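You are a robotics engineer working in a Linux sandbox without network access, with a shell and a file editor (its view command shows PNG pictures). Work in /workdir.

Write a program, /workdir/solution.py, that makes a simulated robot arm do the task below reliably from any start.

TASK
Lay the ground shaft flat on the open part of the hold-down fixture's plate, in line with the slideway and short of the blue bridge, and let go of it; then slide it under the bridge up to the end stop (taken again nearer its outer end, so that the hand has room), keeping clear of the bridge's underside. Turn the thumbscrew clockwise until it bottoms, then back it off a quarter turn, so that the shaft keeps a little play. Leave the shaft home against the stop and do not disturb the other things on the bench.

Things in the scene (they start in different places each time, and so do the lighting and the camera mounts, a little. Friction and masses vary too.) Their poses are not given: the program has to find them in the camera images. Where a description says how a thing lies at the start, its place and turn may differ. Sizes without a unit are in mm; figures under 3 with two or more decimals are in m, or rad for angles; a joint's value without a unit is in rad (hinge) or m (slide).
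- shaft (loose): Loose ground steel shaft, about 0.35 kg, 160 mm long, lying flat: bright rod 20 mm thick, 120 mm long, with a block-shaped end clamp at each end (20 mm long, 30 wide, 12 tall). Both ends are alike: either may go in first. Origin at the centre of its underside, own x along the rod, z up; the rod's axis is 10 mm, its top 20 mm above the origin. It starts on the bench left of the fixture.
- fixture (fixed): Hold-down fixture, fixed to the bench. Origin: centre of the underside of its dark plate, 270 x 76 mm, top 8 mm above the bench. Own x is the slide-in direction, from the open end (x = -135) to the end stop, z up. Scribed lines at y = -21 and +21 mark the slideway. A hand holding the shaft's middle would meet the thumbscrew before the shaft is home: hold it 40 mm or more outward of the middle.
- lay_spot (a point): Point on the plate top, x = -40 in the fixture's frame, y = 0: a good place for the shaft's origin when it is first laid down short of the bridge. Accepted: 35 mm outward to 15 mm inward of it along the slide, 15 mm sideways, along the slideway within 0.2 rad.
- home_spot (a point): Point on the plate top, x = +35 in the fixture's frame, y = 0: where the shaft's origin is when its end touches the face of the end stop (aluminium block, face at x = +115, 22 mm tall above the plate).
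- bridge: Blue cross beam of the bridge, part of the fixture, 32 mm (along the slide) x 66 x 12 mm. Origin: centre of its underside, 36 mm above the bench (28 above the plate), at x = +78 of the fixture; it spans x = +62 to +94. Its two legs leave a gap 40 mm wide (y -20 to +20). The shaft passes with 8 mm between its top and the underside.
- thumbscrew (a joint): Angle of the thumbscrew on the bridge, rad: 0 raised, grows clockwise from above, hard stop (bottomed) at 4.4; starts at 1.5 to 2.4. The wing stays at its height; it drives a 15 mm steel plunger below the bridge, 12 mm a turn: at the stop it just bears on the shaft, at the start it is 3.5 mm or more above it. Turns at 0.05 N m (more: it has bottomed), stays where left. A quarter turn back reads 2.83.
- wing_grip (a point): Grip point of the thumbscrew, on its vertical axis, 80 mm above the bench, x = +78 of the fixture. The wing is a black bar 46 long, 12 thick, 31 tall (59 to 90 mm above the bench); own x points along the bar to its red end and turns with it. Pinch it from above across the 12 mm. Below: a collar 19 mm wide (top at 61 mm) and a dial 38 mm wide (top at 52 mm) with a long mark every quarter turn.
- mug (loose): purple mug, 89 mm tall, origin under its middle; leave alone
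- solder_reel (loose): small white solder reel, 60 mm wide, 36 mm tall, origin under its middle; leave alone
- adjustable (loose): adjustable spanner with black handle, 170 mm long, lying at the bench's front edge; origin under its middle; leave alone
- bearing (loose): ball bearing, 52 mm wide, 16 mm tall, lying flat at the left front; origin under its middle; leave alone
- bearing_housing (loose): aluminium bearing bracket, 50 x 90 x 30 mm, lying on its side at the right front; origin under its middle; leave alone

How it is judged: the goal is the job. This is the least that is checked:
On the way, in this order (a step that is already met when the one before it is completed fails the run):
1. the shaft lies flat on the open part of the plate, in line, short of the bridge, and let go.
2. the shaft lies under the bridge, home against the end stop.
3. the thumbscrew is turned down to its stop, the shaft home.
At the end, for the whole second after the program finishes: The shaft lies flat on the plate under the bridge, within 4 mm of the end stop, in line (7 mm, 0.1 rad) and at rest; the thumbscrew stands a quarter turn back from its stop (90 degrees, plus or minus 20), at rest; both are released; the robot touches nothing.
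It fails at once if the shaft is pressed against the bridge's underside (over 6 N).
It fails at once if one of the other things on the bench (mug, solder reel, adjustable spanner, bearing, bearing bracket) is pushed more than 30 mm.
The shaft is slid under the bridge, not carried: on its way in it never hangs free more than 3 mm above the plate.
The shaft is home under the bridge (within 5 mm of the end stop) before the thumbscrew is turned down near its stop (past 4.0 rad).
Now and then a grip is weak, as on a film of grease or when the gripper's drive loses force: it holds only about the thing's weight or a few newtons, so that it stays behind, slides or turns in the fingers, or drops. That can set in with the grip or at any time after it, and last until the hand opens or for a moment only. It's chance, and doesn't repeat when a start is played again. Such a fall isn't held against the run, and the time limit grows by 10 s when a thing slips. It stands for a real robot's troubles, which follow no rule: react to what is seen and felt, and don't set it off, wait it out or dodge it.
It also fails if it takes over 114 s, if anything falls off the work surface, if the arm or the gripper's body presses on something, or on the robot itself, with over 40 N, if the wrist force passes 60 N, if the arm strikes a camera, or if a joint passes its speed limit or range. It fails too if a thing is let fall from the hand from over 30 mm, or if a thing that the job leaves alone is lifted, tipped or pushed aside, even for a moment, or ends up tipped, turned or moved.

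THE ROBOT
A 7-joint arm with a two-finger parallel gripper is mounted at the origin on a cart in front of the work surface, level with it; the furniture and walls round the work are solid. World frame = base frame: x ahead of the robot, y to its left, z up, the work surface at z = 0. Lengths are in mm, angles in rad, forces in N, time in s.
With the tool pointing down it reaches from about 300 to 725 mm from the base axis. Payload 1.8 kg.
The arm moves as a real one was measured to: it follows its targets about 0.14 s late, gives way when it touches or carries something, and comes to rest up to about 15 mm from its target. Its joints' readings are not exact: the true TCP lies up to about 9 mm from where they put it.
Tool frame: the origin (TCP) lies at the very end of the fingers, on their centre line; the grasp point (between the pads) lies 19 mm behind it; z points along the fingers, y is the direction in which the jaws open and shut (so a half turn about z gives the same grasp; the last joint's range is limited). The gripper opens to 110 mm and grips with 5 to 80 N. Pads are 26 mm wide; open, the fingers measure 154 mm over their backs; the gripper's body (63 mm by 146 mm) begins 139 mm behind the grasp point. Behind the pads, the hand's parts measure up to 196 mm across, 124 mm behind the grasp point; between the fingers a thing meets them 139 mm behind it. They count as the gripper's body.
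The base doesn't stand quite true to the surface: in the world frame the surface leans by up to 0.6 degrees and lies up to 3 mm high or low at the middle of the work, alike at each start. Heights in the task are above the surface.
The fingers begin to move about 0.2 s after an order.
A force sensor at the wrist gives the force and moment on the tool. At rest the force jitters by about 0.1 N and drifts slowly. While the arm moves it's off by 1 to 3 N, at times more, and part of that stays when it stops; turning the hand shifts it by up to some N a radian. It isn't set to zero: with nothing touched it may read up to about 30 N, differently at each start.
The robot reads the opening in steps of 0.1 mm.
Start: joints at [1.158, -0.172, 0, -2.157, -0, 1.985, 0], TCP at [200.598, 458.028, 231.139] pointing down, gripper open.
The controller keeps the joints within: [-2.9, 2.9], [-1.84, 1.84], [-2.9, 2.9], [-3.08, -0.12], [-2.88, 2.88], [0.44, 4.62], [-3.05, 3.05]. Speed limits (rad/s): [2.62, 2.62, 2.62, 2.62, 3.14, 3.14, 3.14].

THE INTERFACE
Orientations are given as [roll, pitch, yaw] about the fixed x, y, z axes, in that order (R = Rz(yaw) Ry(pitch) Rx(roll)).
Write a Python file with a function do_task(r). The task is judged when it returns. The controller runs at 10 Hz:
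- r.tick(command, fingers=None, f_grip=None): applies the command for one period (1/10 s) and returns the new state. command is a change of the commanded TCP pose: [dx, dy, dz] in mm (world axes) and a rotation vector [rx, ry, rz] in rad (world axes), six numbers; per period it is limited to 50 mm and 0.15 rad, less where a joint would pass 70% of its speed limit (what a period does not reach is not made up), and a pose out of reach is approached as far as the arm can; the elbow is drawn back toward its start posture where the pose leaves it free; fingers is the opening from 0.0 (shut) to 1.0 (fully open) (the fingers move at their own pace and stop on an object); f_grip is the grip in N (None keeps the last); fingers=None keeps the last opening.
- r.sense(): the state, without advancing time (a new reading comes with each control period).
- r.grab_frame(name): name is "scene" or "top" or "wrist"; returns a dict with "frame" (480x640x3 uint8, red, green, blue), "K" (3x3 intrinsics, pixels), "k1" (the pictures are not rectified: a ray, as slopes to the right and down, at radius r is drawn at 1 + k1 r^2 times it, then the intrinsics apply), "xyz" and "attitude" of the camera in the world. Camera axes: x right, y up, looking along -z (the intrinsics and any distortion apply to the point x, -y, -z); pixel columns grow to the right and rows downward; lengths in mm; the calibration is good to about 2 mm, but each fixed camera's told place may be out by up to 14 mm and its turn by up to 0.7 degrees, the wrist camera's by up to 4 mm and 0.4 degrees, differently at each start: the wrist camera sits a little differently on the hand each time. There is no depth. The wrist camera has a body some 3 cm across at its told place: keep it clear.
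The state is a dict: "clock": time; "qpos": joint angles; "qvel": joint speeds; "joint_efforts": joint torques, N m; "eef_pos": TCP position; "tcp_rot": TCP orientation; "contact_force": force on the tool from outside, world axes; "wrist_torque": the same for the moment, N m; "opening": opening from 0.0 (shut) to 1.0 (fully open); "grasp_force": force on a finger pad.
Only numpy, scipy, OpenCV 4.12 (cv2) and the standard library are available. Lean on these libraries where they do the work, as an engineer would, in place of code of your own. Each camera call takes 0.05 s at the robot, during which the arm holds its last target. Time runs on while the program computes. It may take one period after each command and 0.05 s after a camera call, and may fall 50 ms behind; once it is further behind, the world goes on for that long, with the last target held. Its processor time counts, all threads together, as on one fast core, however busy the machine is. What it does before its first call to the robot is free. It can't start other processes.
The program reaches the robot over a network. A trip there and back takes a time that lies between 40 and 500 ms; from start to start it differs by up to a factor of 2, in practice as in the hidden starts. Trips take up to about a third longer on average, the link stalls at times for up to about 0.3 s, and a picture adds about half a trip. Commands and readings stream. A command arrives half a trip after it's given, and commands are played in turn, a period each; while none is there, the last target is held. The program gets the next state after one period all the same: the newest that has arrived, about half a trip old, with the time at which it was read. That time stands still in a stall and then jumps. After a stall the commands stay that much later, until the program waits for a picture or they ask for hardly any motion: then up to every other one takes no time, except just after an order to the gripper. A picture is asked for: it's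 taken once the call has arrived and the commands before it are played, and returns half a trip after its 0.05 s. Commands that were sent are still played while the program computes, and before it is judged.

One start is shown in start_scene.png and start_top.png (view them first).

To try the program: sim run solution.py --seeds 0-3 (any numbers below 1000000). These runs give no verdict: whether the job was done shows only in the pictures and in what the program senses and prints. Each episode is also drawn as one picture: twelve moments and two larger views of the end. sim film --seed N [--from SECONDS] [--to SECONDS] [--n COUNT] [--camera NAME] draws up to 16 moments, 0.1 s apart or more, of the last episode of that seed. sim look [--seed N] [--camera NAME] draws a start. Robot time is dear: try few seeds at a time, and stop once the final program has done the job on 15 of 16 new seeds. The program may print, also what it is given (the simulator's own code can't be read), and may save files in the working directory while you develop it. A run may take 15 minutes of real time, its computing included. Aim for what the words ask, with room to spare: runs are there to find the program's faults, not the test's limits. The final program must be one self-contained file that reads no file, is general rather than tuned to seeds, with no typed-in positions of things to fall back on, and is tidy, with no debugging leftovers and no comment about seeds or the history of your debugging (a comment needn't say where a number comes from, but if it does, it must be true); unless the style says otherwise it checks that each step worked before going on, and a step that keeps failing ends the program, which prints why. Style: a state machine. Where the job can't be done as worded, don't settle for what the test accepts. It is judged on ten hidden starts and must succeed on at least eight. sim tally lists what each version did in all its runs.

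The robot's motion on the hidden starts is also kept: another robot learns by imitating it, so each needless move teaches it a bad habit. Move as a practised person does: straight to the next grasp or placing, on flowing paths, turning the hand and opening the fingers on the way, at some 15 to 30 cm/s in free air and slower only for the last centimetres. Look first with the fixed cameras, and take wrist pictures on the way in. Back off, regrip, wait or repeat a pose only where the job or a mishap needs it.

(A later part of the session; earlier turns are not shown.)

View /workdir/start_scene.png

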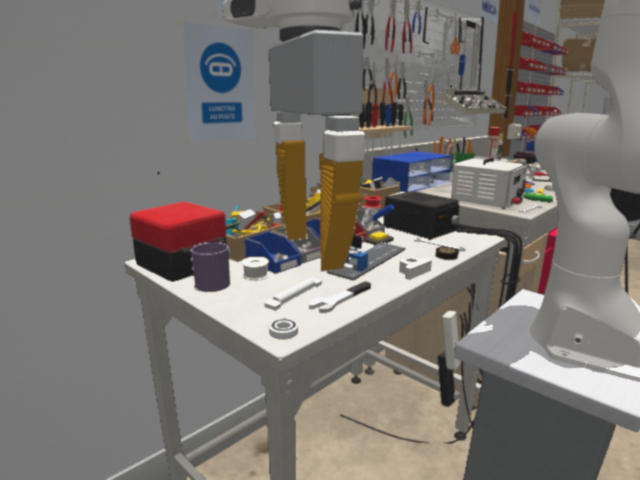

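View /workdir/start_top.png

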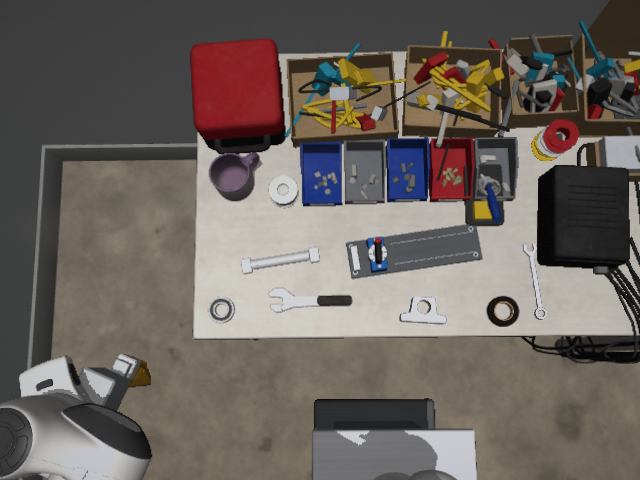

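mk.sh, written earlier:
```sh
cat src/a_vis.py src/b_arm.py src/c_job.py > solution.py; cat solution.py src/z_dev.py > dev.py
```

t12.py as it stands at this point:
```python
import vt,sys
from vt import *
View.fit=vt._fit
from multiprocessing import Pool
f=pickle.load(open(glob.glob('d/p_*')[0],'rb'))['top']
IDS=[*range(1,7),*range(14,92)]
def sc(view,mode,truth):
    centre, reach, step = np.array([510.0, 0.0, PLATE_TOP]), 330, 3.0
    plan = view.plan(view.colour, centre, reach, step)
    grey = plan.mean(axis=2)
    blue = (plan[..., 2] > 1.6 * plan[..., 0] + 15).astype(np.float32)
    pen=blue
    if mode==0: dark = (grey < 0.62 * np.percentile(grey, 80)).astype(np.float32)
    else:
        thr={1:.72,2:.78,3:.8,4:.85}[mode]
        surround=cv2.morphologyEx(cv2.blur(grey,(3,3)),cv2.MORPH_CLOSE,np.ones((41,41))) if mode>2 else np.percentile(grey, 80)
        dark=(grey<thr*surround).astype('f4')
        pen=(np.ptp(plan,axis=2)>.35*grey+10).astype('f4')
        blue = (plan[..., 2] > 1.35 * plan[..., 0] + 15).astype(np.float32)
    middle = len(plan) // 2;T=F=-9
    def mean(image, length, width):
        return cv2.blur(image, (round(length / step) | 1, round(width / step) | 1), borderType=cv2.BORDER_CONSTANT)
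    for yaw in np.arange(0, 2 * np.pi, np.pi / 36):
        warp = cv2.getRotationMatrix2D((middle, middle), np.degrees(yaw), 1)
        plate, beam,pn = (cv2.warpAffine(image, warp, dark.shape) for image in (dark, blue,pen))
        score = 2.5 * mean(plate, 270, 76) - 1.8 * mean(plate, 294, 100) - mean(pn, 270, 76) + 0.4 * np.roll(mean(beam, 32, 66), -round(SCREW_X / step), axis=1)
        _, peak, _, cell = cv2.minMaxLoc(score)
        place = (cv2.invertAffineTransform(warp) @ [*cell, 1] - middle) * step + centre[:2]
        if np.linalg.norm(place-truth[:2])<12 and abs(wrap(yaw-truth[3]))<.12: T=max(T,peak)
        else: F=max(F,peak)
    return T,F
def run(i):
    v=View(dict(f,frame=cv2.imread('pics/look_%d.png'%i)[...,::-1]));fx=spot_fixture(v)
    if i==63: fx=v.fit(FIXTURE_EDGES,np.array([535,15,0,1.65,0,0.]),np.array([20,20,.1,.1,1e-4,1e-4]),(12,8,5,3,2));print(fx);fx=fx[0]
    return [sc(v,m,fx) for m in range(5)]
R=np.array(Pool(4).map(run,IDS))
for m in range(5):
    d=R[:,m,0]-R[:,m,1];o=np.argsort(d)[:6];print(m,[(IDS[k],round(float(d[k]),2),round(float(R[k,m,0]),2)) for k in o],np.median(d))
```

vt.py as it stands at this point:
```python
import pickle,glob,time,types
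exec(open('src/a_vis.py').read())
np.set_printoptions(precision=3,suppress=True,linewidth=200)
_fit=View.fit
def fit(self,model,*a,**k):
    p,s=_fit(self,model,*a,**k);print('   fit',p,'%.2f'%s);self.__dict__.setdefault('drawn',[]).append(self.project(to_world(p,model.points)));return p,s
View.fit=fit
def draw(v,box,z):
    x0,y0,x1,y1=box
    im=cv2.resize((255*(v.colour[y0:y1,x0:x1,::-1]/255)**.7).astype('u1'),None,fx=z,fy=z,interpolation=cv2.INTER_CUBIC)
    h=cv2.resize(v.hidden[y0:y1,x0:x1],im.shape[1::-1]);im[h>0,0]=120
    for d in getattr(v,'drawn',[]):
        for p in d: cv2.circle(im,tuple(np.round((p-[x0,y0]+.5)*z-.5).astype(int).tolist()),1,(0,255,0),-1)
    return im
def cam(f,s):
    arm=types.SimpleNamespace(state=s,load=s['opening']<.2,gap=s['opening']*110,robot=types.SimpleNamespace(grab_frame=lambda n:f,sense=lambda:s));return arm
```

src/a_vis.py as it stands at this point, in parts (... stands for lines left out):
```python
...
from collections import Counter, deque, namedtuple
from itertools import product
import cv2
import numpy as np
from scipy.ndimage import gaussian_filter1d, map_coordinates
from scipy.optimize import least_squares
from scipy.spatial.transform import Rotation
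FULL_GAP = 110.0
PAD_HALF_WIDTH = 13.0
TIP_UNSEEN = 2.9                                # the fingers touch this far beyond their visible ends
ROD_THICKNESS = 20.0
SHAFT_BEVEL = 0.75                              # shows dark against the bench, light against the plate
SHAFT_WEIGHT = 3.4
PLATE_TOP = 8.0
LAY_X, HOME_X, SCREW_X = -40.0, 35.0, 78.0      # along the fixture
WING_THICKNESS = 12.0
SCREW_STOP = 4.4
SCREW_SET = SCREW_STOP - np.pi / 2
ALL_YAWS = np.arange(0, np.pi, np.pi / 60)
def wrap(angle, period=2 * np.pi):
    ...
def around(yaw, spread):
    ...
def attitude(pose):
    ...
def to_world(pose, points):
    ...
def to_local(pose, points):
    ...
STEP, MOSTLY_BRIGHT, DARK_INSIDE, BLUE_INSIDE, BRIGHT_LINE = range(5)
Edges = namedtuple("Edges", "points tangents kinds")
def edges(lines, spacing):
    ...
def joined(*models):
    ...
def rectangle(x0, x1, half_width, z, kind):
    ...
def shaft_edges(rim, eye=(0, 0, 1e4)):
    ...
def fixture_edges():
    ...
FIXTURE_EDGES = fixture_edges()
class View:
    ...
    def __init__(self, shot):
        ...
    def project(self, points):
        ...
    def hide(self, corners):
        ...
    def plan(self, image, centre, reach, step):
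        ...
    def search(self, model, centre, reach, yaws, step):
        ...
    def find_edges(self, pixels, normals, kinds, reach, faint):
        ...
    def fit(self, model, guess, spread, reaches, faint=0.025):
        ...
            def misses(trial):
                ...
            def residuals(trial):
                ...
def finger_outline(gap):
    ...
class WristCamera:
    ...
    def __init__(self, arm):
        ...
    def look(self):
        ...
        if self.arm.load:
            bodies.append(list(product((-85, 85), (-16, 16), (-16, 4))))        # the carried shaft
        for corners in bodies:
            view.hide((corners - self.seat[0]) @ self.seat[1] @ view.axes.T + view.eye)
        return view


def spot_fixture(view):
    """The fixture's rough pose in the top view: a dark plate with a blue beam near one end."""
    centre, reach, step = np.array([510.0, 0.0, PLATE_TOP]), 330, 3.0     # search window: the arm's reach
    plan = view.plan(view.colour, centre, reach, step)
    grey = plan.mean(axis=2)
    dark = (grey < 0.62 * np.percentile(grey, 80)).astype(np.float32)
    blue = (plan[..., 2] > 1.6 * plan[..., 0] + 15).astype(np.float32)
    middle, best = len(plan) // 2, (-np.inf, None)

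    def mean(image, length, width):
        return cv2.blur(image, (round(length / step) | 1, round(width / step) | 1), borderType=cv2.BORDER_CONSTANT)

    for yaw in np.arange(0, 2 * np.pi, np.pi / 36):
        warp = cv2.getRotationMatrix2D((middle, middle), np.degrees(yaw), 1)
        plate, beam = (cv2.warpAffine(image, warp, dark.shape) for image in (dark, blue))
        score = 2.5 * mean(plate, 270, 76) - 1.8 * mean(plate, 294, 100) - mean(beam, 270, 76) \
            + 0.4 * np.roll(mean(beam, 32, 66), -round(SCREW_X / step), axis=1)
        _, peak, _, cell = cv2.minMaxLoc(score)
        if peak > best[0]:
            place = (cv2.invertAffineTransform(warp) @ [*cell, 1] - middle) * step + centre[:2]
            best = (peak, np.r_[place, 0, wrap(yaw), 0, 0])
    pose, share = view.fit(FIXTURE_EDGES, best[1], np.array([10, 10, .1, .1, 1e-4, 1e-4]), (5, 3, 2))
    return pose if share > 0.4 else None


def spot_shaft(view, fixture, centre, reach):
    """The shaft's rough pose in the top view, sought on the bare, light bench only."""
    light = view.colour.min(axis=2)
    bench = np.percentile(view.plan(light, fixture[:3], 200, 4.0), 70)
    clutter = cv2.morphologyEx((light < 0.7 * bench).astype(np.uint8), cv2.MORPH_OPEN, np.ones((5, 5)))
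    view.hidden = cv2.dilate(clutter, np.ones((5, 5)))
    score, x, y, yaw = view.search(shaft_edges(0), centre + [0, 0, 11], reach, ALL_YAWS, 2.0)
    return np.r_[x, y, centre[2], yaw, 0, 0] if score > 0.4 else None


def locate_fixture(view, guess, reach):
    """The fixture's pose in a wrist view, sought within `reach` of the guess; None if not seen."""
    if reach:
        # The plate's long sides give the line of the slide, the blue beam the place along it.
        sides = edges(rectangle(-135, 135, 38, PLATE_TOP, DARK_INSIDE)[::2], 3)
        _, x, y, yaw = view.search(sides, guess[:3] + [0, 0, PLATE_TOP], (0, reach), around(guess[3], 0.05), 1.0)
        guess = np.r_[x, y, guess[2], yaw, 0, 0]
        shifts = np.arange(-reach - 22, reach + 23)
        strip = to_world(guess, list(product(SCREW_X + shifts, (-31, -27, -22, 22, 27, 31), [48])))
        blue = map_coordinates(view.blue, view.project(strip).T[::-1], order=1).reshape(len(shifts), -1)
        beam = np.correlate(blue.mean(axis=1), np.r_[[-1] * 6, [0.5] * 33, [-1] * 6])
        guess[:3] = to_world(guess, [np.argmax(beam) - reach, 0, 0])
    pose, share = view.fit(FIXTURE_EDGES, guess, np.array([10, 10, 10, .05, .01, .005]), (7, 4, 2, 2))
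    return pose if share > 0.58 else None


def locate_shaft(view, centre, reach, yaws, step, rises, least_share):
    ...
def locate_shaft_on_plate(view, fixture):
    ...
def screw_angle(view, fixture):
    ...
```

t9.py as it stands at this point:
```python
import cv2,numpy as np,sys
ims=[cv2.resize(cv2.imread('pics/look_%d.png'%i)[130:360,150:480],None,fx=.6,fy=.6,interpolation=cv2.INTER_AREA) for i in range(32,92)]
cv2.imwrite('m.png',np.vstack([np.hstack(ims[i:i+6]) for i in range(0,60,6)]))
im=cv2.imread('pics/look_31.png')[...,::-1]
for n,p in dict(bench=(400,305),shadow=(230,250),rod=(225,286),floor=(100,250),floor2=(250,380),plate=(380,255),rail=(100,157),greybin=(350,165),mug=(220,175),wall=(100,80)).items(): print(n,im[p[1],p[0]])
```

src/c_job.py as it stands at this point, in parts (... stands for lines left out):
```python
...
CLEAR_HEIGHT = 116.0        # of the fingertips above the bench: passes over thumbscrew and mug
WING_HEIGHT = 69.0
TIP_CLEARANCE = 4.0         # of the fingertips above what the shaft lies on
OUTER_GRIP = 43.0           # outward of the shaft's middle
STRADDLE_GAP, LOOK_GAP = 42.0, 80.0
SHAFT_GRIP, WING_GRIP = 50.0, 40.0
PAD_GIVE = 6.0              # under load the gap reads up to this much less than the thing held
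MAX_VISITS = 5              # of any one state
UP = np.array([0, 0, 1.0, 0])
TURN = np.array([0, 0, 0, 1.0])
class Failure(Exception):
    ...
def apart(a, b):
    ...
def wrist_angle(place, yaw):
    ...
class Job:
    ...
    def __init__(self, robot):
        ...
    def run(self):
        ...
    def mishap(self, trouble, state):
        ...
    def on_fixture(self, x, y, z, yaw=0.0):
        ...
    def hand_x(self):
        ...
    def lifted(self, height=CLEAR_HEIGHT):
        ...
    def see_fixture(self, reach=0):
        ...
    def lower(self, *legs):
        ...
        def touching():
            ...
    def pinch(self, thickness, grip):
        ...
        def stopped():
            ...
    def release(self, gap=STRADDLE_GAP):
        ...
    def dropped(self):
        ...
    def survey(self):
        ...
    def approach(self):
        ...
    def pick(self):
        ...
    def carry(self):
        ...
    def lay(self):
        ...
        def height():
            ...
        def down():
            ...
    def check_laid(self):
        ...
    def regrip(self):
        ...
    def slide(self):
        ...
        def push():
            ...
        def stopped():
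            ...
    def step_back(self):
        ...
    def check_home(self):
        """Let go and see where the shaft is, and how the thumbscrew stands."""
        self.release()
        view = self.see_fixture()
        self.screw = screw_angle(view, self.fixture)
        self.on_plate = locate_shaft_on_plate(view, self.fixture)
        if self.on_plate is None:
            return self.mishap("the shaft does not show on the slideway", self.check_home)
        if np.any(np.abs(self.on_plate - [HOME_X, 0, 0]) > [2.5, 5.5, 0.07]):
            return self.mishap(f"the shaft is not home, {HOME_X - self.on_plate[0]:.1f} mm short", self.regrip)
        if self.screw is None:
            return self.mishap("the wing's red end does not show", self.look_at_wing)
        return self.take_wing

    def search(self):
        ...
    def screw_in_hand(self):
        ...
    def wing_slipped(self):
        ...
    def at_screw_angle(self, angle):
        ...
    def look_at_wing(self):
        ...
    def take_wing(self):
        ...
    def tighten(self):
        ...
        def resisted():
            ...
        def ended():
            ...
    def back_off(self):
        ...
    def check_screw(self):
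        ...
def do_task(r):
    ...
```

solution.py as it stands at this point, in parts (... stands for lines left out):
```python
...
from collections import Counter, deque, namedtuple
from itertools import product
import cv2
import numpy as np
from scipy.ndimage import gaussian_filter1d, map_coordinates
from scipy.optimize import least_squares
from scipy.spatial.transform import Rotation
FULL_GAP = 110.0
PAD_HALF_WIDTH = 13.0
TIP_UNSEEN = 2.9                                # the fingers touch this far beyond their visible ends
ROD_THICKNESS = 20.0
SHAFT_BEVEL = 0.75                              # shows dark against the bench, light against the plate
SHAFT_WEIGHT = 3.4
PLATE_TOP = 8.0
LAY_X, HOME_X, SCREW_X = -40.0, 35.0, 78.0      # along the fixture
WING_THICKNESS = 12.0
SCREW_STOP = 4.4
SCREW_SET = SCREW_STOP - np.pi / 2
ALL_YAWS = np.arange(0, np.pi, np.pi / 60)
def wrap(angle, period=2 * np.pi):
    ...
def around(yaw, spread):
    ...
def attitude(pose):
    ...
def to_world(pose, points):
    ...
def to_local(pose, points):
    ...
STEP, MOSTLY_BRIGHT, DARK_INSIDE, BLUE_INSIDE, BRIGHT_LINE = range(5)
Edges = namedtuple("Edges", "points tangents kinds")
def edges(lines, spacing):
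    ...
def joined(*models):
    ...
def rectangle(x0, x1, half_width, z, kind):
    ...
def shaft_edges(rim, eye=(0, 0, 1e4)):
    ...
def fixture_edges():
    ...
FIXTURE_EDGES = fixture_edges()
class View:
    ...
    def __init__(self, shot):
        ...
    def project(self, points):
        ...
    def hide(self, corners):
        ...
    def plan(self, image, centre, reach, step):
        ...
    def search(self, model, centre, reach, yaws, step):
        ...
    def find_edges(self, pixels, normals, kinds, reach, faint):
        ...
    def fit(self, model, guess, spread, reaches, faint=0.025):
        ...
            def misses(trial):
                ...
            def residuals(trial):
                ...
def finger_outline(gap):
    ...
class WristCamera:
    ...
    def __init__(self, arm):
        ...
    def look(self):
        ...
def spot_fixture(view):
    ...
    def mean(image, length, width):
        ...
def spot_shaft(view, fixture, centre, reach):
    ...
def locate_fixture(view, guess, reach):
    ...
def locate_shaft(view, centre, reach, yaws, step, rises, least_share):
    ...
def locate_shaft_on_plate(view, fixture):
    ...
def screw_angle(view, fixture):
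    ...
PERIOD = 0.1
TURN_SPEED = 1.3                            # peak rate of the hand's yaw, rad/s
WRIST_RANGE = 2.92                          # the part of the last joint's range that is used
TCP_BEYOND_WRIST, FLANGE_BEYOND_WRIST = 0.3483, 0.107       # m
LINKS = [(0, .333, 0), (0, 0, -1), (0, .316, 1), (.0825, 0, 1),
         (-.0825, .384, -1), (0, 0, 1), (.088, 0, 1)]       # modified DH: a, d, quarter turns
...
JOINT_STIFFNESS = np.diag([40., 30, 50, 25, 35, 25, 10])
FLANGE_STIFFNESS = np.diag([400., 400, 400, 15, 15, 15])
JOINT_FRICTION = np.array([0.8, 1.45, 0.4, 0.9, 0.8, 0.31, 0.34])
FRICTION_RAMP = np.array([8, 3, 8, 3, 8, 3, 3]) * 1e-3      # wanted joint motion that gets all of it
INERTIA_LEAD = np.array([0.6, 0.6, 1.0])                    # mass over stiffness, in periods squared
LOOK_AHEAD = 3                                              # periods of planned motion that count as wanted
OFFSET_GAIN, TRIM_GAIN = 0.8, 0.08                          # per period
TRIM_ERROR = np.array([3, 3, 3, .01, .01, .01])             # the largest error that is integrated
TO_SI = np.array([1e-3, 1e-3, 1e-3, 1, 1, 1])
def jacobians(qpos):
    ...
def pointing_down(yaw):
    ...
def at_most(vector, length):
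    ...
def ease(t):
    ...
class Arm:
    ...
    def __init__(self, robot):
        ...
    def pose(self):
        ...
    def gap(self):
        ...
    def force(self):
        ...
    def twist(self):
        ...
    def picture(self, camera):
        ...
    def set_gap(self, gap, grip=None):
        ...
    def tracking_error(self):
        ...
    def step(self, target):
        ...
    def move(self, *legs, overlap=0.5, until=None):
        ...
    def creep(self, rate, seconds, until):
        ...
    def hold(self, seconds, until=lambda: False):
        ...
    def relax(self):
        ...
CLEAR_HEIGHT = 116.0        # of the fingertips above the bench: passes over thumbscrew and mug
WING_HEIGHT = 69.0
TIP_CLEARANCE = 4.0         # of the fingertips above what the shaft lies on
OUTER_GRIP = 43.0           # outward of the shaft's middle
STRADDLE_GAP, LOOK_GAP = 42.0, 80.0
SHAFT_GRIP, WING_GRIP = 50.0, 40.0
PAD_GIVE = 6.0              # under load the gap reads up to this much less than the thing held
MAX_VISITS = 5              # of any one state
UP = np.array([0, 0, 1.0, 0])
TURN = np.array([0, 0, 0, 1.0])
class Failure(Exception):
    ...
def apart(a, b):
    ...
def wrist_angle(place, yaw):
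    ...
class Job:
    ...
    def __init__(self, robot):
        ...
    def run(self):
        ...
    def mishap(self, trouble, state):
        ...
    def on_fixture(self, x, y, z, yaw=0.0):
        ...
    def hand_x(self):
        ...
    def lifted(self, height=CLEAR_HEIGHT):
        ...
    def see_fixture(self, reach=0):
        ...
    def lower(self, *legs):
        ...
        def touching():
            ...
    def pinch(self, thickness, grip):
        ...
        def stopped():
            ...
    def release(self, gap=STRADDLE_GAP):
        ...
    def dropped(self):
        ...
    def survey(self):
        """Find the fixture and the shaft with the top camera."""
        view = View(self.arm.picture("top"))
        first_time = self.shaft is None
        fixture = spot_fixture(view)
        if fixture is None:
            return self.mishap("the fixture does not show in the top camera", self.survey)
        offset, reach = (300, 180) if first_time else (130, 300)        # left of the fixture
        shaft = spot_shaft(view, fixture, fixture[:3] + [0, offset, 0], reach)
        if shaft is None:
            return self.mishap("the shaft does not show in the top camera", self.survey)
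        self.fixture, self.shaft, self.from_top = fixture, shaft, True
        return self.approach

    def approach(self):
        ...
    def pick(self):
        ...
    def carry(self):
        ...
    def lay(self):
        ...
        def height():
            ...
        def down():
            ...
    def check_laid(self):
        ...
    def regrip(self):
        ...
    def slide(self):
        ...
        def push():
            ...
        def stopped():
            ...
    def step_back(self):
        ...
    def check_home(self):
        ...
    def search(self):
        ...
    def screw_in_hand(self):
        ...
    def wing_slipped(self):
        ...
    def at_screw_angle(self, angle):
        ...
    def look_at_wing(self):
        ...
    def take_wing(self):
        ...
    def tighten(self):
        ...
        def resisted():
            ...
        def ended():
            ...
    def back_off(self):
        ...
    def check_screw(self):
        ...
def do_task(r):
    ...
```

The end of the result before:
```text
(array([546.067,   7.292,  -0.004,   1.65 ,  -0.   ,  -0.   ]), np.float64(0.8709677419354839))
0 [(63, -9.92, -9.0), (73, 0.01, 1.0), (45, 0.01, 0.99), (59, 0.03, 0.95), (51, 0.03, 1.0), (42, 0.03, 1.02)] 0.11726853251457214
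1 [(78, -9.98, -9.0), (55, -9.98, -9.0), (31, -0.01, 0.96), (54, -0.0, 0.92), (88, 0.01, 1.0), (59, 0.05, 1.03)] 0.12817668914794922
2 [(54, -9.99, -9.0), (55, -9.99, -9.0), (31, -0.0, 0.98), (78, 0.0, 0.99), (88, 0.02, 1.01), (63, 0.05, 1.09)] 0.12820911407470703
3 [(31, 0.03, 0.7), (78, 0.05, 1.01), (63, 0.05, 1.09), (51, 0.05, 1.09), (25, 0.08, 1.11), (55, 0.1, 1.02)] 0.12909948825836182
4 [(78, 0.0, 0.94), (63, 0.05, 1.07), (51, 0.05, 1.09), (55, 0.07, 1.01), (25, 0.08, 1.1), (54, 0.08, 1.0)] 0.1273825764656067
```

```bash
cd /workdir && sed -i 's/        else: F=max(F,peak)/        elif np.linalg.norm(place-truth[:2])>22 or abs(wrap(yaw-truth[3]))>.3: F=max(F,peak)/' t12.py && OMP_NUM_THREADS=1 python3 t12.py
```

```text
0 [(63, -9.92, -9.0), (73, 0.01, 1.0), (45, 0.01, 0.99), (59, 0.03, 0.95), (51, 0.03, 1.0), (42, 0.03, 1.02)] 0.11753275990486145
1 [(78, -9.98, -9.0), (55, -9.98, -9.0), (31, -0.01, 0.96), (54, -0.0, 0.92), (88, 0.01, 1.0), (59, 0.05, 1.03)] 0.12959283590316772
2 [(54, -9.99, -9.0), (55, -9.99, -9.0), (31, -0.0, 0.98), (78, 0.0, 0.99), (88, 0.02, 1.01), (63, 0.05, 1.09)] 0.12820911407470703
3 [(31, 0.03, 0.7), (63, 0.05, 1.09), (51, 0.05, 1.09), (25, 0.08, 1.11), (23, 0.1, 1.14), (49, 0.1, 1.16)] 0.13241174817085266
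4 [(63, 0.05, 1.07), (51, 0.05, 1.09), (78, 0.07, 0.94), (25, 0.08, 1.1), (54, 0.08, 1.0), (23, 0.1, 1.14)] 0.131353497505188
```

```bash
cd /workdir && python3 - <<'E'
s=open('src/a_vis.py').read()
a=s.index('def spot_fixture');b=s.index('def locate_fixture')
new='''def spot_fixture(view):
    """The fixture's rough pose in the top view: a grey plate, darker than its surroundings, with a
    blue beam near one end."""
    centre, reach, step = np.array([510.0, 0.0, PLATE_TOP]), 330, 3.0     # search window: the arm's reach
    plan = view.plan(view.colour, centre, reach, step)
    grey = plan.mean(axis=2)
    surroundings = cv2.morphologyEx(cv2.blur(grey, (3, 3)), cv2.MORPH_CLOSE, np.ones((41, 41)))
    layers = np.dstack([grey < 0.82 * surroundings, np.ptp(plan, axis=2) > 0.35 * grey + 10,
                        plan[..., 2] > 1.15 * plan[..., 0] + 10]).astype(np.float32)
    middle, candidates = len(plan) // 2, []

    def mean(image, length, width):
        return cv2.blur(image, (round(length / step) | 1, round(width / step) | 1), borderType=cv2.BORDER_CONSTANT)

    for yaw in np.arange(0, 2 * np.pi, np.pi / 36):
        warp = cv2.getRotationMatrix2D((middle, middle), np.degrees(yaw), 1)
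        dark, coloured, blue = cv2.split(cv2.warpAffine(layers, warp, grey.shape))
        score = 2.5 * mean(dark, 270, 76) - 1.8 * mean(dark, 294, 100) - mean(coloured, 270, 76) \\
            + 0.6 * np.roll(mean(blue, 32, 66), -round(SCREW_X / step), axis=1)
        _, peak, _, cell = cv2.minMaxLoc(score)
        place = (cv2.invertAffineTransform(warp) @ [*cell, 1] - middle) * step + centre[:2]
        candidates.append((peak, *place, 0, wrap(yaw), 0, 0))
    for _, *guess in sorted(candidates, reverse=True)[:8]:
        pose, share = view.fit(FIXTURE_EDGES, np.array(guess), np.array([10, 10, .1, .1, 1e-4, 1e-4]), (5, 3, 2))
        if share > 0.48:
            return pose
    return None


def spot_shaft(view, fixture, centre, reach):
    """The shaft's rough pose in the top view, sought on the bare bench only, lit or in shadow."""
    light = view.colour.min(axis=2)
    light = light / np.percentile(view.plan(light, fixture[:3], 200, 4.0), 70)
    tint = np.diff(np.log(cv2.blur(view.colour, (3, 3)) + 10), axis=2)
    off_tint = np.linalg.norm(tint - np.median(view.plan(tint, fixture[:3], 200, 4.0), axis=(0, 1)), axis=2)
    clutter = ((light < 0.7) & (off_tint > 0.04) | (light < 0.35)).astype(np.uint8)
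    view.hidden = cv2.dilate(cv2.morphologyEx(clutter, cv2.MORPH_OPEN, np.ones((5, 5))), np.ones((5, 5)))
    view.hide(to_world(fixture, list(product((-138, 138), (-41, 41), (0, PLATE_TOP)))))
    # Lines that run on past the shaft's ends belong to something else: they count against a match.
    run_on = edges([((end * 92, y, 10), (end * 92, y + 1e-3, 10), STEP) for end in (1, -1) for y in (10, -10)], 1)
    score, x, y, yaw = view.search(shaft_edges(0), centre + [0, 0, 11], reach, ALL_YAWS, 2.0)
    return np.r_[x, y, centre[2], yaw, 0, 0] if score > 0.45 else None


'''
new='\n'.join(l for l in new.split('\n') if 'run on' not in l and 'run_on' not in l)
open('src/a_vis.py','w').write(s[:a]+new+s[b:])
E
cat > t13.py <<'E'
import vt,sys
from vt import *
from multiprocessing import Pool
def fit(self,model,*a,**k):
    p,s=vt._fit(self,model,*a,**k);self.__dict__.setdefault('shares',[]).append(round(float(s),2));return p,s
View.fit=fit
f=pickle.load(open(glob.glob('d/p_*')[0],'rb'))['top']
IDS=[*range(1,7),*range(14,int(sys.argv[1]))]
def run(i):
    v=View(dict(f,frame=cv2.imread('pics/look_%d.png'%i)[...,::-1]));t=time.process_time();fx=spot_fixture(v)
    if fx is None: return i,None,v.shares
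    c=fx[:3]+[0,250,0];sh=spot_shaft(v,fx,c,230);t=time.process_time()-t
    m=shaft_edges(0);a=v.search(m,c+[0,0,11],230,ALL_YAWS,2);P=np.r_[a[1:3],0,a[3],0,0]
    h=v.hidden.copy();v.hide(to_world(P,list(product((-90,90),(-22,22),(11,)))));b=v.search(m,c+[0,0,11],230,ALL_YAWS,2);Q=np.r_[b[1:3],0,b[3],0,0]
    sh=list(v.shares)
    flip=v.fit(FIXTURE_EDGES,fx+[0,0,0,np.pi,0,0],np.array([10,10,.1,.1,1e-4,1e-4]),(5,3,2))[1]
    v.hidden=h;v.drawn=[v.project(to_world(P,m.points)),v.project(to_world(Q,m.points))[::3],v.project(to_world(fx,FIXTURE_EDGES.points))[::2]]
    im=draw(v,(110,110,490,370),1);cv2.putText(im,'%d %.2f %.2f'%(i,a[0],b[0]),(5,25),0,.7,(0,255,255),2)
    return i,a[0]-b[0],sh,a[0],b[0],fx[3],t,im
R=Pool(4).map(run,IDS)
print('nofix',[r for r in R if r[1] is None]);R=[r for r in R if r[1] is not None]
print('multi',[(r[0],r[2]) for r in R if len(r[2])>1],'minshare',min(r[2][-1] for r in R),'yaw',min(r[5] for r in R),max(r[5] for r in R),'t',max(r[6] for r in R),'min true',min(r[3] for r in R))
R.sort(key=lambda r:r[1])
cv2.imwrite('m.png',np.vstack([np.hstack([r[-1] for r in R[k:k+4]]) for k in (0,4,8)]))
E
OMP_NUM_THREADS=1 python3 t13.py 92
```

View /workdir/m.png

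```text
nofix []
multi [] minshare 0.53 yaw 1.3446386204995455 1.7971845744066874 t 0.4764319109999988 min true 0.593951940536499
```

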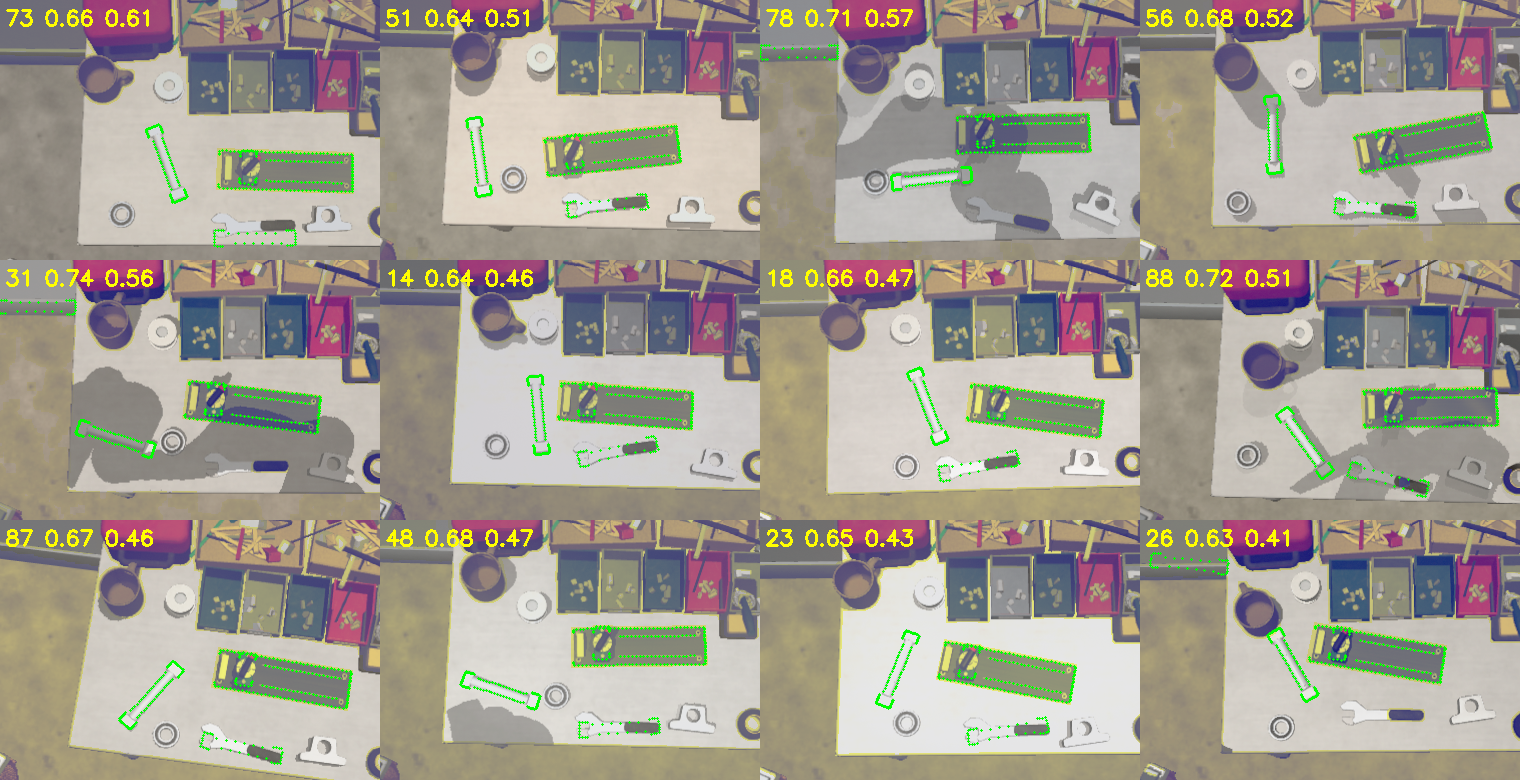

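```bash
cd /workdir && cat > t14.py <<'E'
import vt,sys
from vt import *
from multiprocessing import Pool
View.fit=vt._fit
f=pickle.load(open(glob.glob('d/p_*')[0],'rb'))['top']
IDS=[*range(1,7),*range(14,92)]
m0=shaft_edges(0)
ends=edges([((x,-15,12),(x,15,12),STEP) for x in (-80,80)],2)
sh=edges([((x,s*9,12),(x,s*16,12),STEP) for x in (-60,60) for s in (1,-1)],2)
run_on=edges([((x,y-3,12),(x,y+3,12),STEP) for x in range(-48,49,12) for y in (17,-17)],9)
M=[m0,joined(m0,ends),joined(m0,sh),joined(m0,ends,sh),joined(m0,sh,sh)]
def run(i):
    v=View(dict(f,frame=cv2.imread('pics/look_%d.png'%i)[...,::-1]));fx=spot_fixture(v)
    c=fx[:3]+[0,250,0];P=spot_shaft(v,fx,c,230);h=v.hidden.copy();o=[]
    for m in M:
        v.hidden=h.copy();a=v.search(m,P[:3]+[0,0,11],6,ALL_YAWS,2)
        v.hide(to_world(P,list(product((-90,90),(-22,22),(11,)))));b=v.search(m,c+[0,0,11],230,ALL_YAWS,2);o.append((a[0],b[0]))
    return o
R=np.array(Pool(4).map(run,IDS))
for m in range(len(M)):
    d=R[:,m,0]-R[:,m,1];o=np.argsort(d)[:6];print(m,[(IDS[k],round(float(d[k]),2)) for k in o],np.median(d),R[:,m,0].min(),R[:,m,1].max())
E
OMP_NUM_THREADS=1 python3 t14.py
```

```text
0 [(73, 0.08), (78, 0.12), (51, 0.14), (14, 0.16), (31, 0.17), (88, 0.2)] 0.3222678154706955 0.6088640093803406 0.6051468849182129
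1 [(26, 0.17), (54, 0.2), (52, 0.2), (78, 0.21), (51, 0.23), (23, 0.23)] 0.33359718322753906 0.5738853216171265 0.49883532524108887
2 [(73, 0.16), (14, 0.18), (51, 0.2), (18, 0.21), (56, 0.21), (88, 0.23)] 0.33015596866607666 0.5415642261505127 0.4407501816749573
3 [(26, 0.17), (73, 0.21), (52, 0.22), (51, 0.22), (23, 0.22), (42, 0.22)] 0.32565997540950775 0.5215654373168945 0.40002894401550293
4 [(14, 0.17), (28, 0.2), (60, 0.2), (73, 0.2), (56, 0.22), (88, 0.23)] 0.327689565718174 0.4861474633216858 0.4135388731956482
```

```bash
cd /workdir && python3 - <<'E'
s=open('src/a_vis.py').read()
old='''    score, x, y, yaw = view.search(shaft_edges(0), centre + [0, 0, 11], reach, ALL_YAWS, 2.0)
    return np.r_[x, y, centre[2], yaw, 0, 0] if score > 0.45 else None
'''
new='''    # The clamps' end faces and shoulders tell the shaft from other long things: they get extra weight.
    faces = [((x, -15, 12), (x, 15, 12), STEP) for x in (-80, 80)] \\
        + [((x, 9 * side, 12), (x, 16 * side, 12), STEP) for x in (-60, 60) for side in (1, -1)]
    score, x, y, yaw = view.search(joined(shaft_edges(0), edges(faces, 2)), centre + [0, 0, 11], reach, ALL_YAWS, 2.0)
    return np.r_[x, y, centre[2], yaw, 0, 0] if score > 0.4 else None
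'''
assert old in s
open('src/a_vis.py','w').write(s.replace(old,new))
s=open('src/c_job.py').read()
assert '(300, 180) if first_time' in s
open('src/c_job.py','w').write(s.replace('(300, 180) if first_time','(250, 230) if first_time'))
E
sh mk.sh; sed -n '/^# -* *.*arm/,$p' solution.py | head -0; cat src/b_arm.py; sed -n 1,110p src/c_job.py
```

```bash
cd /workdir && sim run solution.py --seeds 203 | tee f3.txt
```

```text
# ---------------------------------------------------------------------------- motion

PERIOD = 0.1
TURN_SPEED = 1.3                            # peak rate of the hand's yaw, rad/s
WRIST_RANGE = 2.92                          # the part of the last joint's range that is used
TCP_BEYOND_WRIST, FLANGE_BEYOND_WRIST = 0.3483, 0.107       # m
LINKS = [(0, .333, 0), (0, 0, -1), (0, .316, 1), (.0825, 0, 1),
         (-.0825, .384, -1), (0, 0, 1), (.088, 0, 1)]       # modified DH: a, d, quarter turns
# The arm as springs with dry friction (SI units); a little less friction than it has is offset.
JOINT_STIFFNESS = np.diag([40., 30, 50, 25, 35, 25, 10])
FLANGE_STIFFNESS = np.diag([400., 400, 400, 15, 15, 15])
JOINT_FRICTION = np.array([0.8, 1.45, 0.4, 0.9, 0.8, 0.31, 0.34])
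FRICTION_RAMP = np.array([8, 3, 8, 3, 8, 3, 3]) * 1e-3      # wanted joint motion that gets all of it
INERTIA_LEAD = np.array([0.6, 0.6, 1.0])                    # mass over stiffness, in periods squared
LOOK_AHEAD = 3                                              # periods of planned motion that count as wanted
OFFSET_GAIN, TRIM_GAIN = 0.8, 0.08                          # per period
TRIM_ERROR = np.array([3, 3, 3, .01, .01, .01])             # the largest error that is integrated
TO_SI = np.array([1e-3, 1e-3, 1e-3, 1, 1, 1])


def jacobians(qpos):
    """The Jacobians of the TCP and of the flange."""
    frame, axes, origins = np.eye(4), [], []
    for (a, d, twist), angle in zip(LINKS, qpos):
        c, s, ct = np.cos(angle), np.sin(angle), 1 - abs(twist)
        frame = frame @ [[c, -s, 0, a], [s * ct, c * ct, -twist, -twist * d],
                         [s * twist, c * twist, ct, ct * d], [0, 0, 0, 1]]
        axes.append(frame[:3, 2])
        origins.append(frame[:3, 3])
    axes, origins = np.array(axes), np.array(origins)
    return [np.vstack([np.cross(axes, origins[-1] + reach * axes[-1] - origins).T, axes.T])
            for reach in (TCP_BEYOND_WRIST, FLANGE_BEYOND_WRIST)]


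def pointing_down(yaw):
    return Rotation.from_euler("xyz", [np.pi, 0, yaw])


def at_most(vector, length):
    return vector * length / max(np.linalg.norm(vector), length)


def ease(t):
    """Rises smoothly from 0 to 1 as t does; its peak slope is pi / 2."""
    return 0.5 - 0.5 * np.cos(np.pi * np.clip(t, 0, 1))


class Arm:
    """Leads the hand, pointing down, along paths of poses [x, y, z, yaw].

    The arm is soft and its joints stick, so each command is the wanted pose plus an offset
    that takes over most of the friction, the inertia and the load, plus an integrated trim.
    """

    def __init__(self, robot):
        self.robot = robot
        self.state = robot.sense()
        self.target = np.r_[self.state["eef_pos"], self.state["tcp_rot"][2]]
        self.history = deque([self.target] * 7, maxlen=7)
        self.sent = (self.target[:3], pointing_down(self.target[3]))
        self.offset, self.trim = np.zeros(6), np.zeros(6)
        self.load = 0.0                     # weight carried, N
        self.trimmed = np.ones(6)           # zero on the axes that a contact holds
        self.fingers = self.grip = None

    @property
    def pose(self):
        yaw = self.target[3] + wrap(self.state["tcp_rot"][2] - self.target[3])
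        return np.r_[self.state["eef_pos"], yaw]

    @property
    def gap(self):
        return self.state["opening"] * FULL_GAP

    @property
    def force(self):
        return np.asarray(self.state["contact_force"])

    @property
    def twist(self):
        return self.state["wrist_torque"][2]

    def picture(self, camera):
        shot = self.robot.grab_frame(camera)
        self.state = self.robot.sense()
        self.history.extend([self.target] * 2)
        return shot

    def set_gap(self, gap, grip=None):
        self.fingers, self.grip = gap / FULL_GAP, grip

    def tracking_error(self):
        """From the hand to the nearest of the targets old enough to have taken effect."""
        past = np.array(self.history)[:5]
        path = np.concatenate([np.linspace(a, b, 16) for a, b in zip(past, past[1:])])
        near = path[np.argmin(np.linalg.norm((path - self.pose) * [1, 1, 1, 150], axis=1))]
        turn = pointing_down(near[3]) * Rotation.from_euler("xyz", self.state["tcp_rot"]).inv()
        return np.r_[near[:3] - self.pose[:3], turn.as_rotvec()]

    def step(self, target):
        """One control period toward the target."""
        tcp, flange = jacobians(self.state["qpos"])
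        error = self.tracking_error()
        ahead = np.insert(target - self.target, 3, [0, 0])
        wanted = np.linalg.pinv(tcp) @ ((error + LOOK_AHEAD * ahead) * TO_SI)
        torque = JOINT_FRICTION * np.clip(wanted / FRICTION_RAMP, -1, 1) + self.load * tcp[2]
        stiffness = JOINT_STIFFNESS + flange.T @ FLANGE_STIFFNESS @ flange
        self.offset += OFFSET_GAIN * (tcp @ np.linalg.solve(stiffness, torque) / TO_SI - self.offset)
        self.trim += TRIM_GAIN * self.trimmed * np.clip(error, -TRIM_ERROR, TRIM_ERROR)
        self.trim = np.clip(self.trim, -4 * TRIM_ERROR, 4 * TRIM_ERROR)

        extra = self.offset + self.trim
        extra[:3] += INERTIA_LEAD * (target - 2 * self.history[-1] + self.history[-2])[:3]
        wanted_turn = Rotation.from_rotvec(extra[3:]) * pointing_down(target[3])
        shift = at_most(target[:3] + extra[:3] - self.sent[0], 40)
        turn = at_most((wanted_turn * self.sent[1].inv()).as_rotvec(), 0.149)
        self.state = self.robot.tick(np.r_[shift, turn], self.fingers, self.grip)
        self.sent = (self.sent[0] + shift, Rotation.from_rotvec(turn) * self.sent[1])
        self.fingers = self.grip = None
        self.target = np.array(target, float)
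        self.history.append(self.target)

    def move(self, *legs, overlap=0.5, until=None):
        """Flow through legs of (pose, peak speed), each begun before the last has ended.

        Returns True if `until` cut the move short.
        """
        start, last, plan, end, span = self.target, self.target, [], 0.0, 0.0
        for pose, speed in legs:
            change, last = np.asarray(pose) - last, np.asarray(pose)
            length = np.linalg.norm(change[:3])
            time = max(np.pi / 2 * max(length / speed, abs(change[3]) / TURN_SPEED),
                       np.sqrt(length / 200), 0.3)
            begin = end - overlap * min(span, time)
            plan.append((change, begin, time))
            end, span = begin + time, time
        for now in np.arange(1, np.ceil(end / PERIOD) + 1) * PERIOD:
            self.step(start + sum(change * ease((now - begin) / time) for change, begin, time in plan))
            if until and until():
                return True
        return False

    def creep(self, rate, seconds, until):
        """Advance at a steady rate until the condition holds; False if it never does."""
        for _ in range(round(seconds / PERIOD)):
            if until():
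                return True
            self.step(self.target + np.asarray(rate) * PERIOD)
        return until()

    def hold(self, seconds, until=lambda: False):
        return self.creep(np.zeros(4), seconds, until)

    def relax(self):
        """Stop pushing: take the place where the hand is as the target."""
        self.target = self.pose
        self.history.extend([self.target] * 7)


# ---------------------------------------------------------------------------- the job

CLEAR_HEIGHT = 116.0        # of the fingertips above the bench: passes over thumbscrew and mug
WING_HEIGHT = 69.0
TIP_CLEARANCE = 4.0         # of the fingertips above what the shaft lies on
OUTER_GRIP = 43.0           # outward of the shaft's middle
STRADDLE_GAP, LOOK_GAP = 42.0, 80.0
SHAFT_GRIP, WING_GRIP = 50.0, 40.0
PAD_GIVE = 6.0              # under load the gap reads up to this much less than the thing held
MAX_VISITS = 5              # of any one state
UP = np.array([0, 0, 1.0, 0])
TURN = np.array([0, 0, 0, 1.0])


class Failure(Exception):
    """The job cannot go on."""


def apart(a, b):
    """The distance between two hand poses, a hundredth of a radian counting as a millimetre."""
    return np.linalg.norm((a - b) * [1, 1, 1, 100])


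def wrist_angle(place, yaw):
    """The last joint's angle with the hand pointing down at this place and yaw."""
    return np.arctan2(place[1], place[0]) - yaw


class Job:
    """The state machine. Each state is a method that returns the next one, or None at the end."""

    def __init__(self, robot):
        self.arm = Arm(robot)
        self.camera = WristCamera(self.arm)
        self.lookout = self.arm.target      # a pose that leaves the top camera's view free
        self.fixture = self.shaft = None    # poses in the world
        self.from_top = False               # whether those two still carry the top camera's error
        self.pick_height = TIP_CLEARANCE    # lowered once a grasp has missed
        self.held_at = None                 # the fingertips' height above the shaft's underside
        self.on_plate = None                # the shaft's [x, y, yaw] in the fixture's frame
        self.screw = None                   # the thumbscrew's angle as last seen
        self.screw_zero = None              # the yaw of the gripping hand at screw angle 0
        self.bottomed = False
        self.trouble = ""

    def run(self):
        visits, state = Counter(), self.survey
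        while state:
            name = state.__name__
            visits[name] += 1
            if visits[name] > MAX_VISITS:
                raise Failure(f"step '{name}' keeps failing: {self.trouble}")
            print(f"{self.arm.state['clock']:5.1f} s  {name}")
            state = state()

    def mishap(self, trouble, state):
        self.trouble = trouble
        print(f"         {trouble}")
        return state

    # ------------------------------------------------------------------ helpers

    def on_fixture(self, x, y, z, yaw=0.0):
        """A hand pose given in the fixture's frame."""
        return np.r_[to_world(self.fixture, [x, y, z]), self.fixture[3] + yaw]

    def hand_x(self):
        return to_local(self.fixture, self.arm.pose[:3])[0]

    def lifted(self, height=CLEAR_HEIGHT):
        """The hand's target, raised to at least this height above the bench."""
        return self.arm.target + max(0, self.fixture[2] + height - self.arm.target[2]) * UP

    def see_fixture(self, reach=0):
        """Take a wrist picture and bring the fixture's pose up to date; returns the view."""
        for search in (reach, 50):
            view = self.camera.look()
            pose = locate_fixture(view, self.fixture, search)
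            if pose is not None:
                self.fixture = pose
                return view
        raise Failure("the fixture does not show in the wrist camera")

    def lower(self, *legs):
        """Bring the open fingers down astride something; False if they land on anything first."""
        arm, rest, goal = self.arm, self.arm.force[2], legs[-1][0]

        def touching():
            nonlocal rest
            if abs(arm.pose[3] - goal[3]) > 0.2:        # turning the hand shifts the reading
                rest = arm.force[2]
            return arm.force[2] - rest > 7

        arm.move(*legs, until=touching)
        arm.hold(0.7, lambda: touching() or apart(arm.pose, goal) < 2.2)
        if touching():
            arm.relax()
            if arm.pose[2] > goal[2] + 7:
                return False
            arm.move((arm.target + 2 * UP, 50))
        return True

    def pinch(self, thickness, grip):
        """Shut the fingers, anew if they grip feebly; True if they hold something of this thickness."""
        arm, gaps = self.arm, deque([np.inf], maxlen=2)

        def stopped():
            gaps.append(arm.gap)
            return arm.gap < STRADDLE_GAP - 8 and abs(gaps[0] - gaps[1]) < 0.5 and arm.state["grasp_force"] > 1
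```

```text
seed 203: ran (29.23 s, 0.69 s of it while the program computed)
  peaks (forces smoothed over 0.04 s; joint_speed as a share of its limit): {'wrist_N': 7.03, 'joint_speed': 0.41}
  printed:
      0.3 s  survey
      0.7 s  approach
      3.0 s  pick
      5.1 s  carry
      7.8 s  lay
     10.3 s  check_laid
     11.3 s  regrip
     12.7 s  slide
     15.6 s  check_home
     16.6 s  take_wing
     20.1 s  tighten
     23.5 s  back_off
     25.8 s  check_screw
    done: shaft -2.3 mm from the stop, thumbscrew at 2.85 rad
seed 203 drawn, picture: /workdir/pics/film_35_203.png
1 run
```

```bash
cd /workdir && python3 - <<'E'
s=open('src/c_job.py').read()
old="np.abs(self.on_plate - [HOME_X, 0, 0]) > [2.5, 5.5, 0.07]"
assert old in s
open('src/c_job.py','w').write(s.replace(old,"np.abs(self.on_plate - [HOME_X + 1, 0, 0]) > [3.5, 5.5, 0.07]"))
E
sh mk.sh; for s in 1000 1031 1046 1023; do sim run dev.py --seeds $s; done | tee f4.txt | grep -vE '^ +[0-9.]+ s  |^  printed'
```

```text
seed 1000: ran (26.3 s, 0.53 s of it while the program computed)
  peaks (forces smoothed over 0.04 s; joint_speed as a share of its limit): {'wrist_N': 8.66, 'joint_speed': 0.41}
    done: shaft 0.8 mm from the stop, thumbscrew at 2.87 rad
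    d/r_2195714.pkl shares [1.0, 1.0, 0.78, 0.9, 0.96, 1.0, 0.8, 1.0, 0.94, 1.0]
seed 1000 drawn, picture: /workdir/pics/film_36_1000.png
1 run
seed 1031: ran (28.67 s, 0.9 s of it while the program computed)
  peaks (forces smoothed over 0.04 s; joint_speed as a share of its limit): {'wrist_N': 7.21, 'joint_speed': 0.57}
    done: shaft 1.0 mm from the stop, thumbscrew at 2.85 rad
    d/r_2196331.pkl shares [1.0, 0.83, 0.78, 0.98, 0.93, 1.0, 0.79, 1.0, 0.91, 1.0]
seed 1031 drawn, picture: /workdir/pics/film_37_1031.png
1 run
seed 1046: ran (26.08 s, 0.62 s of it while the program computed)
  peaks (forces smoothed over 0.04 s; joint_speed as a share of its limit): {'wrist_N': 10.83, 'joint_speed': 0.41}
    done: shaft 0.0 mm from the stop, thumbscrew at 2.88 rad
    d/r_2196930.pkl shares [1.0, 0.93, 0.72, 0.89, 0.97, 0.96, 0.83, 0.98, 0.91, 1.0]
seed 1046 drawn, picture: /workdir/pics/film_38_1046.png
1 run
seed 1023: ran (25.82 s, 0.68 s of it while the program computed)
  peaks (forces smoothed over 0.04 s; joint_speed as a share of its limit): {'wrist_N': 6.96, 'joint_speed': 0.54}
    done: shaft 0.0 mm from the stop, thumbscrew at 2.86 rad
    d/r_2197465.pkl shares [1.0, 0.96, 0.8, 0.8, 0.91, 0.99, 0.77, 1.0, 0.9, 1.0]
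seed 1023 drawn, picture: /workdir/pics/film_39_1023.png
1 run
```

View /workdir/pics/film_36_1000.png

```bash
cd /workdir && md5sum solution.py; sim run solution.py --seeds 300-307 | tee f5.txt | grep -vE '^ +[0-9.]+ s  |^  printed'
```

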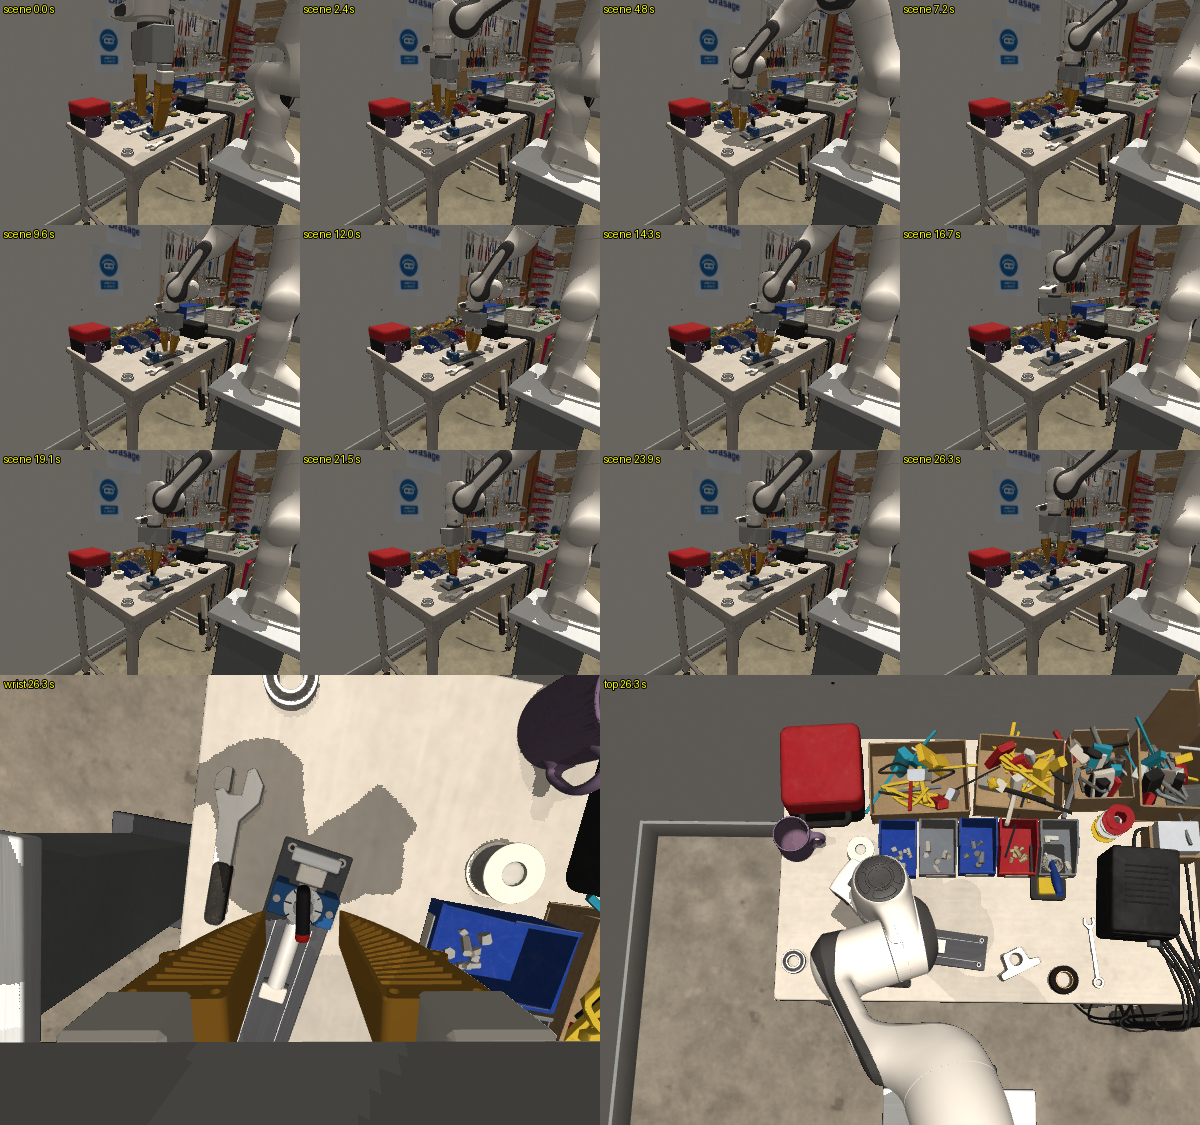

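```text
94a4d7b6693faa10990226dea067f2be  solution.py
seed 300: ran (26.53 s, 0.6 s of it while the program computed)
  peaks (forces smoothed over 0.04 s; joint_speed as a share of its limit): {'wrist_N': 6.29, 'joint_speed': 0.54}
    done: shaft 0.4 mm from the stop, thumbscrew at 2.87 rad
seed 301: ran (33.72 s, 0.84 s of it while the program computed)
  peaks (forces smoothed over 0.04 s; joint_speed as a share of its limit): {'wrist_N': 7.6, 'joint_speed': 0.58}
             the shaft slipped out of the hand
    done: shaft 0.2 mm from the stop, thumbscrew at 2.91 rad
seed 302: ran (28.11 s, 1.09 s of it while the program computed)
  peaks (forces smoothed over 0.04 s; joint_speed as a share of its limit): {'wrist_N': 8.06, 'joint_speed': 0.57}
             the shaft slipped out of the hand
             the fingers did not shut on the rod
             the shaft is not home, 73.6 mm short
             the fingers did not shut on the rod
             the shaft is not home, 73.5 mm short
             the fingers did not shut on the rod
             the shaft is not home, 73.6 mm short
             the fingers did not shut on the rod
             the shaft is not home, 73.7 mm short
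             the fingers did not shut on the rod
             the shaft is not home, 73.5 mm short
    stopped: step 'regrip' keeps failing: the shaft is not home, 73.5 mm short
seed 303: ran (27.84 s, 0.52 s of it while the program computed)
  peaks (forces smoothed over 0.04 s; joint_speed as a share of its limit): {'wrist_N': 5.43, 'joint_speed': 0.58}
    done: shaft 0.7 mm from the stop, thumbscrew at 2.85 rad
seed 304: ran (28.78 s, 0.55 s of it while the program computed)
  peaks (forces smoothed over 0.04 s; joint_speed as a share of its limit): {'wrist_N': 6.13, 'joint_speed': 0.53}
    done: shaft 0.8 mm from the stop, thumbscrew at 2.86 rad
seed 305: ran (29.93 s, 0.59 s of it while the program computed)
  peaks (forces smoothed over 0.04 s; joint_speed as a share of its limit): {'wrist_N': 6.38, 'joint_speed': 0.53}
    done: shaft 0.4 mm from the stop, thumbscrew at 2.89 rad
seed 306: ran (29.04 s, 0.92 s of it while the program computed)
  peaks (forces smoothed over 0.04 s; joint_speed as a share of its limit): {'wrist_N': 7.92, 'joint_speed': 0.55}
    done: shaft 0.7 mm from the stop, thumbscrew at 2.85 rad
seed 307: ran (29.35 s, 0.42 s of it while the program computed)
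  peaks (forces smoothed over 0.04 s; joint_speed as a share of its limit): {'wrist_N': 8.44, 'joint_speed': 0.41}
    done: shaft 0.5 mm from the stop, thumbscrew at 2.88 rad
seed 300 drawn, picture: /workdir/pics/film_47_300.png
seed 301 drawn, picture: /workdir/pics/film_47_301.png
seed 302 drawn, picture: /workdir/pics/film_47_302.png
seed 303 drawn, picture: /workdir/pics/film_47_303.png
seed 304 drawn, picture: /workdir/pics/film_47_304.png
seed 305 drawn, picture: /workdir/pics/film_47_305.png
seed 306 drawn, picture: /workdir/pics/film_47_306.png
seed 307 drawn, picture: /workdir/pics/film_47_307.png
8 run
```

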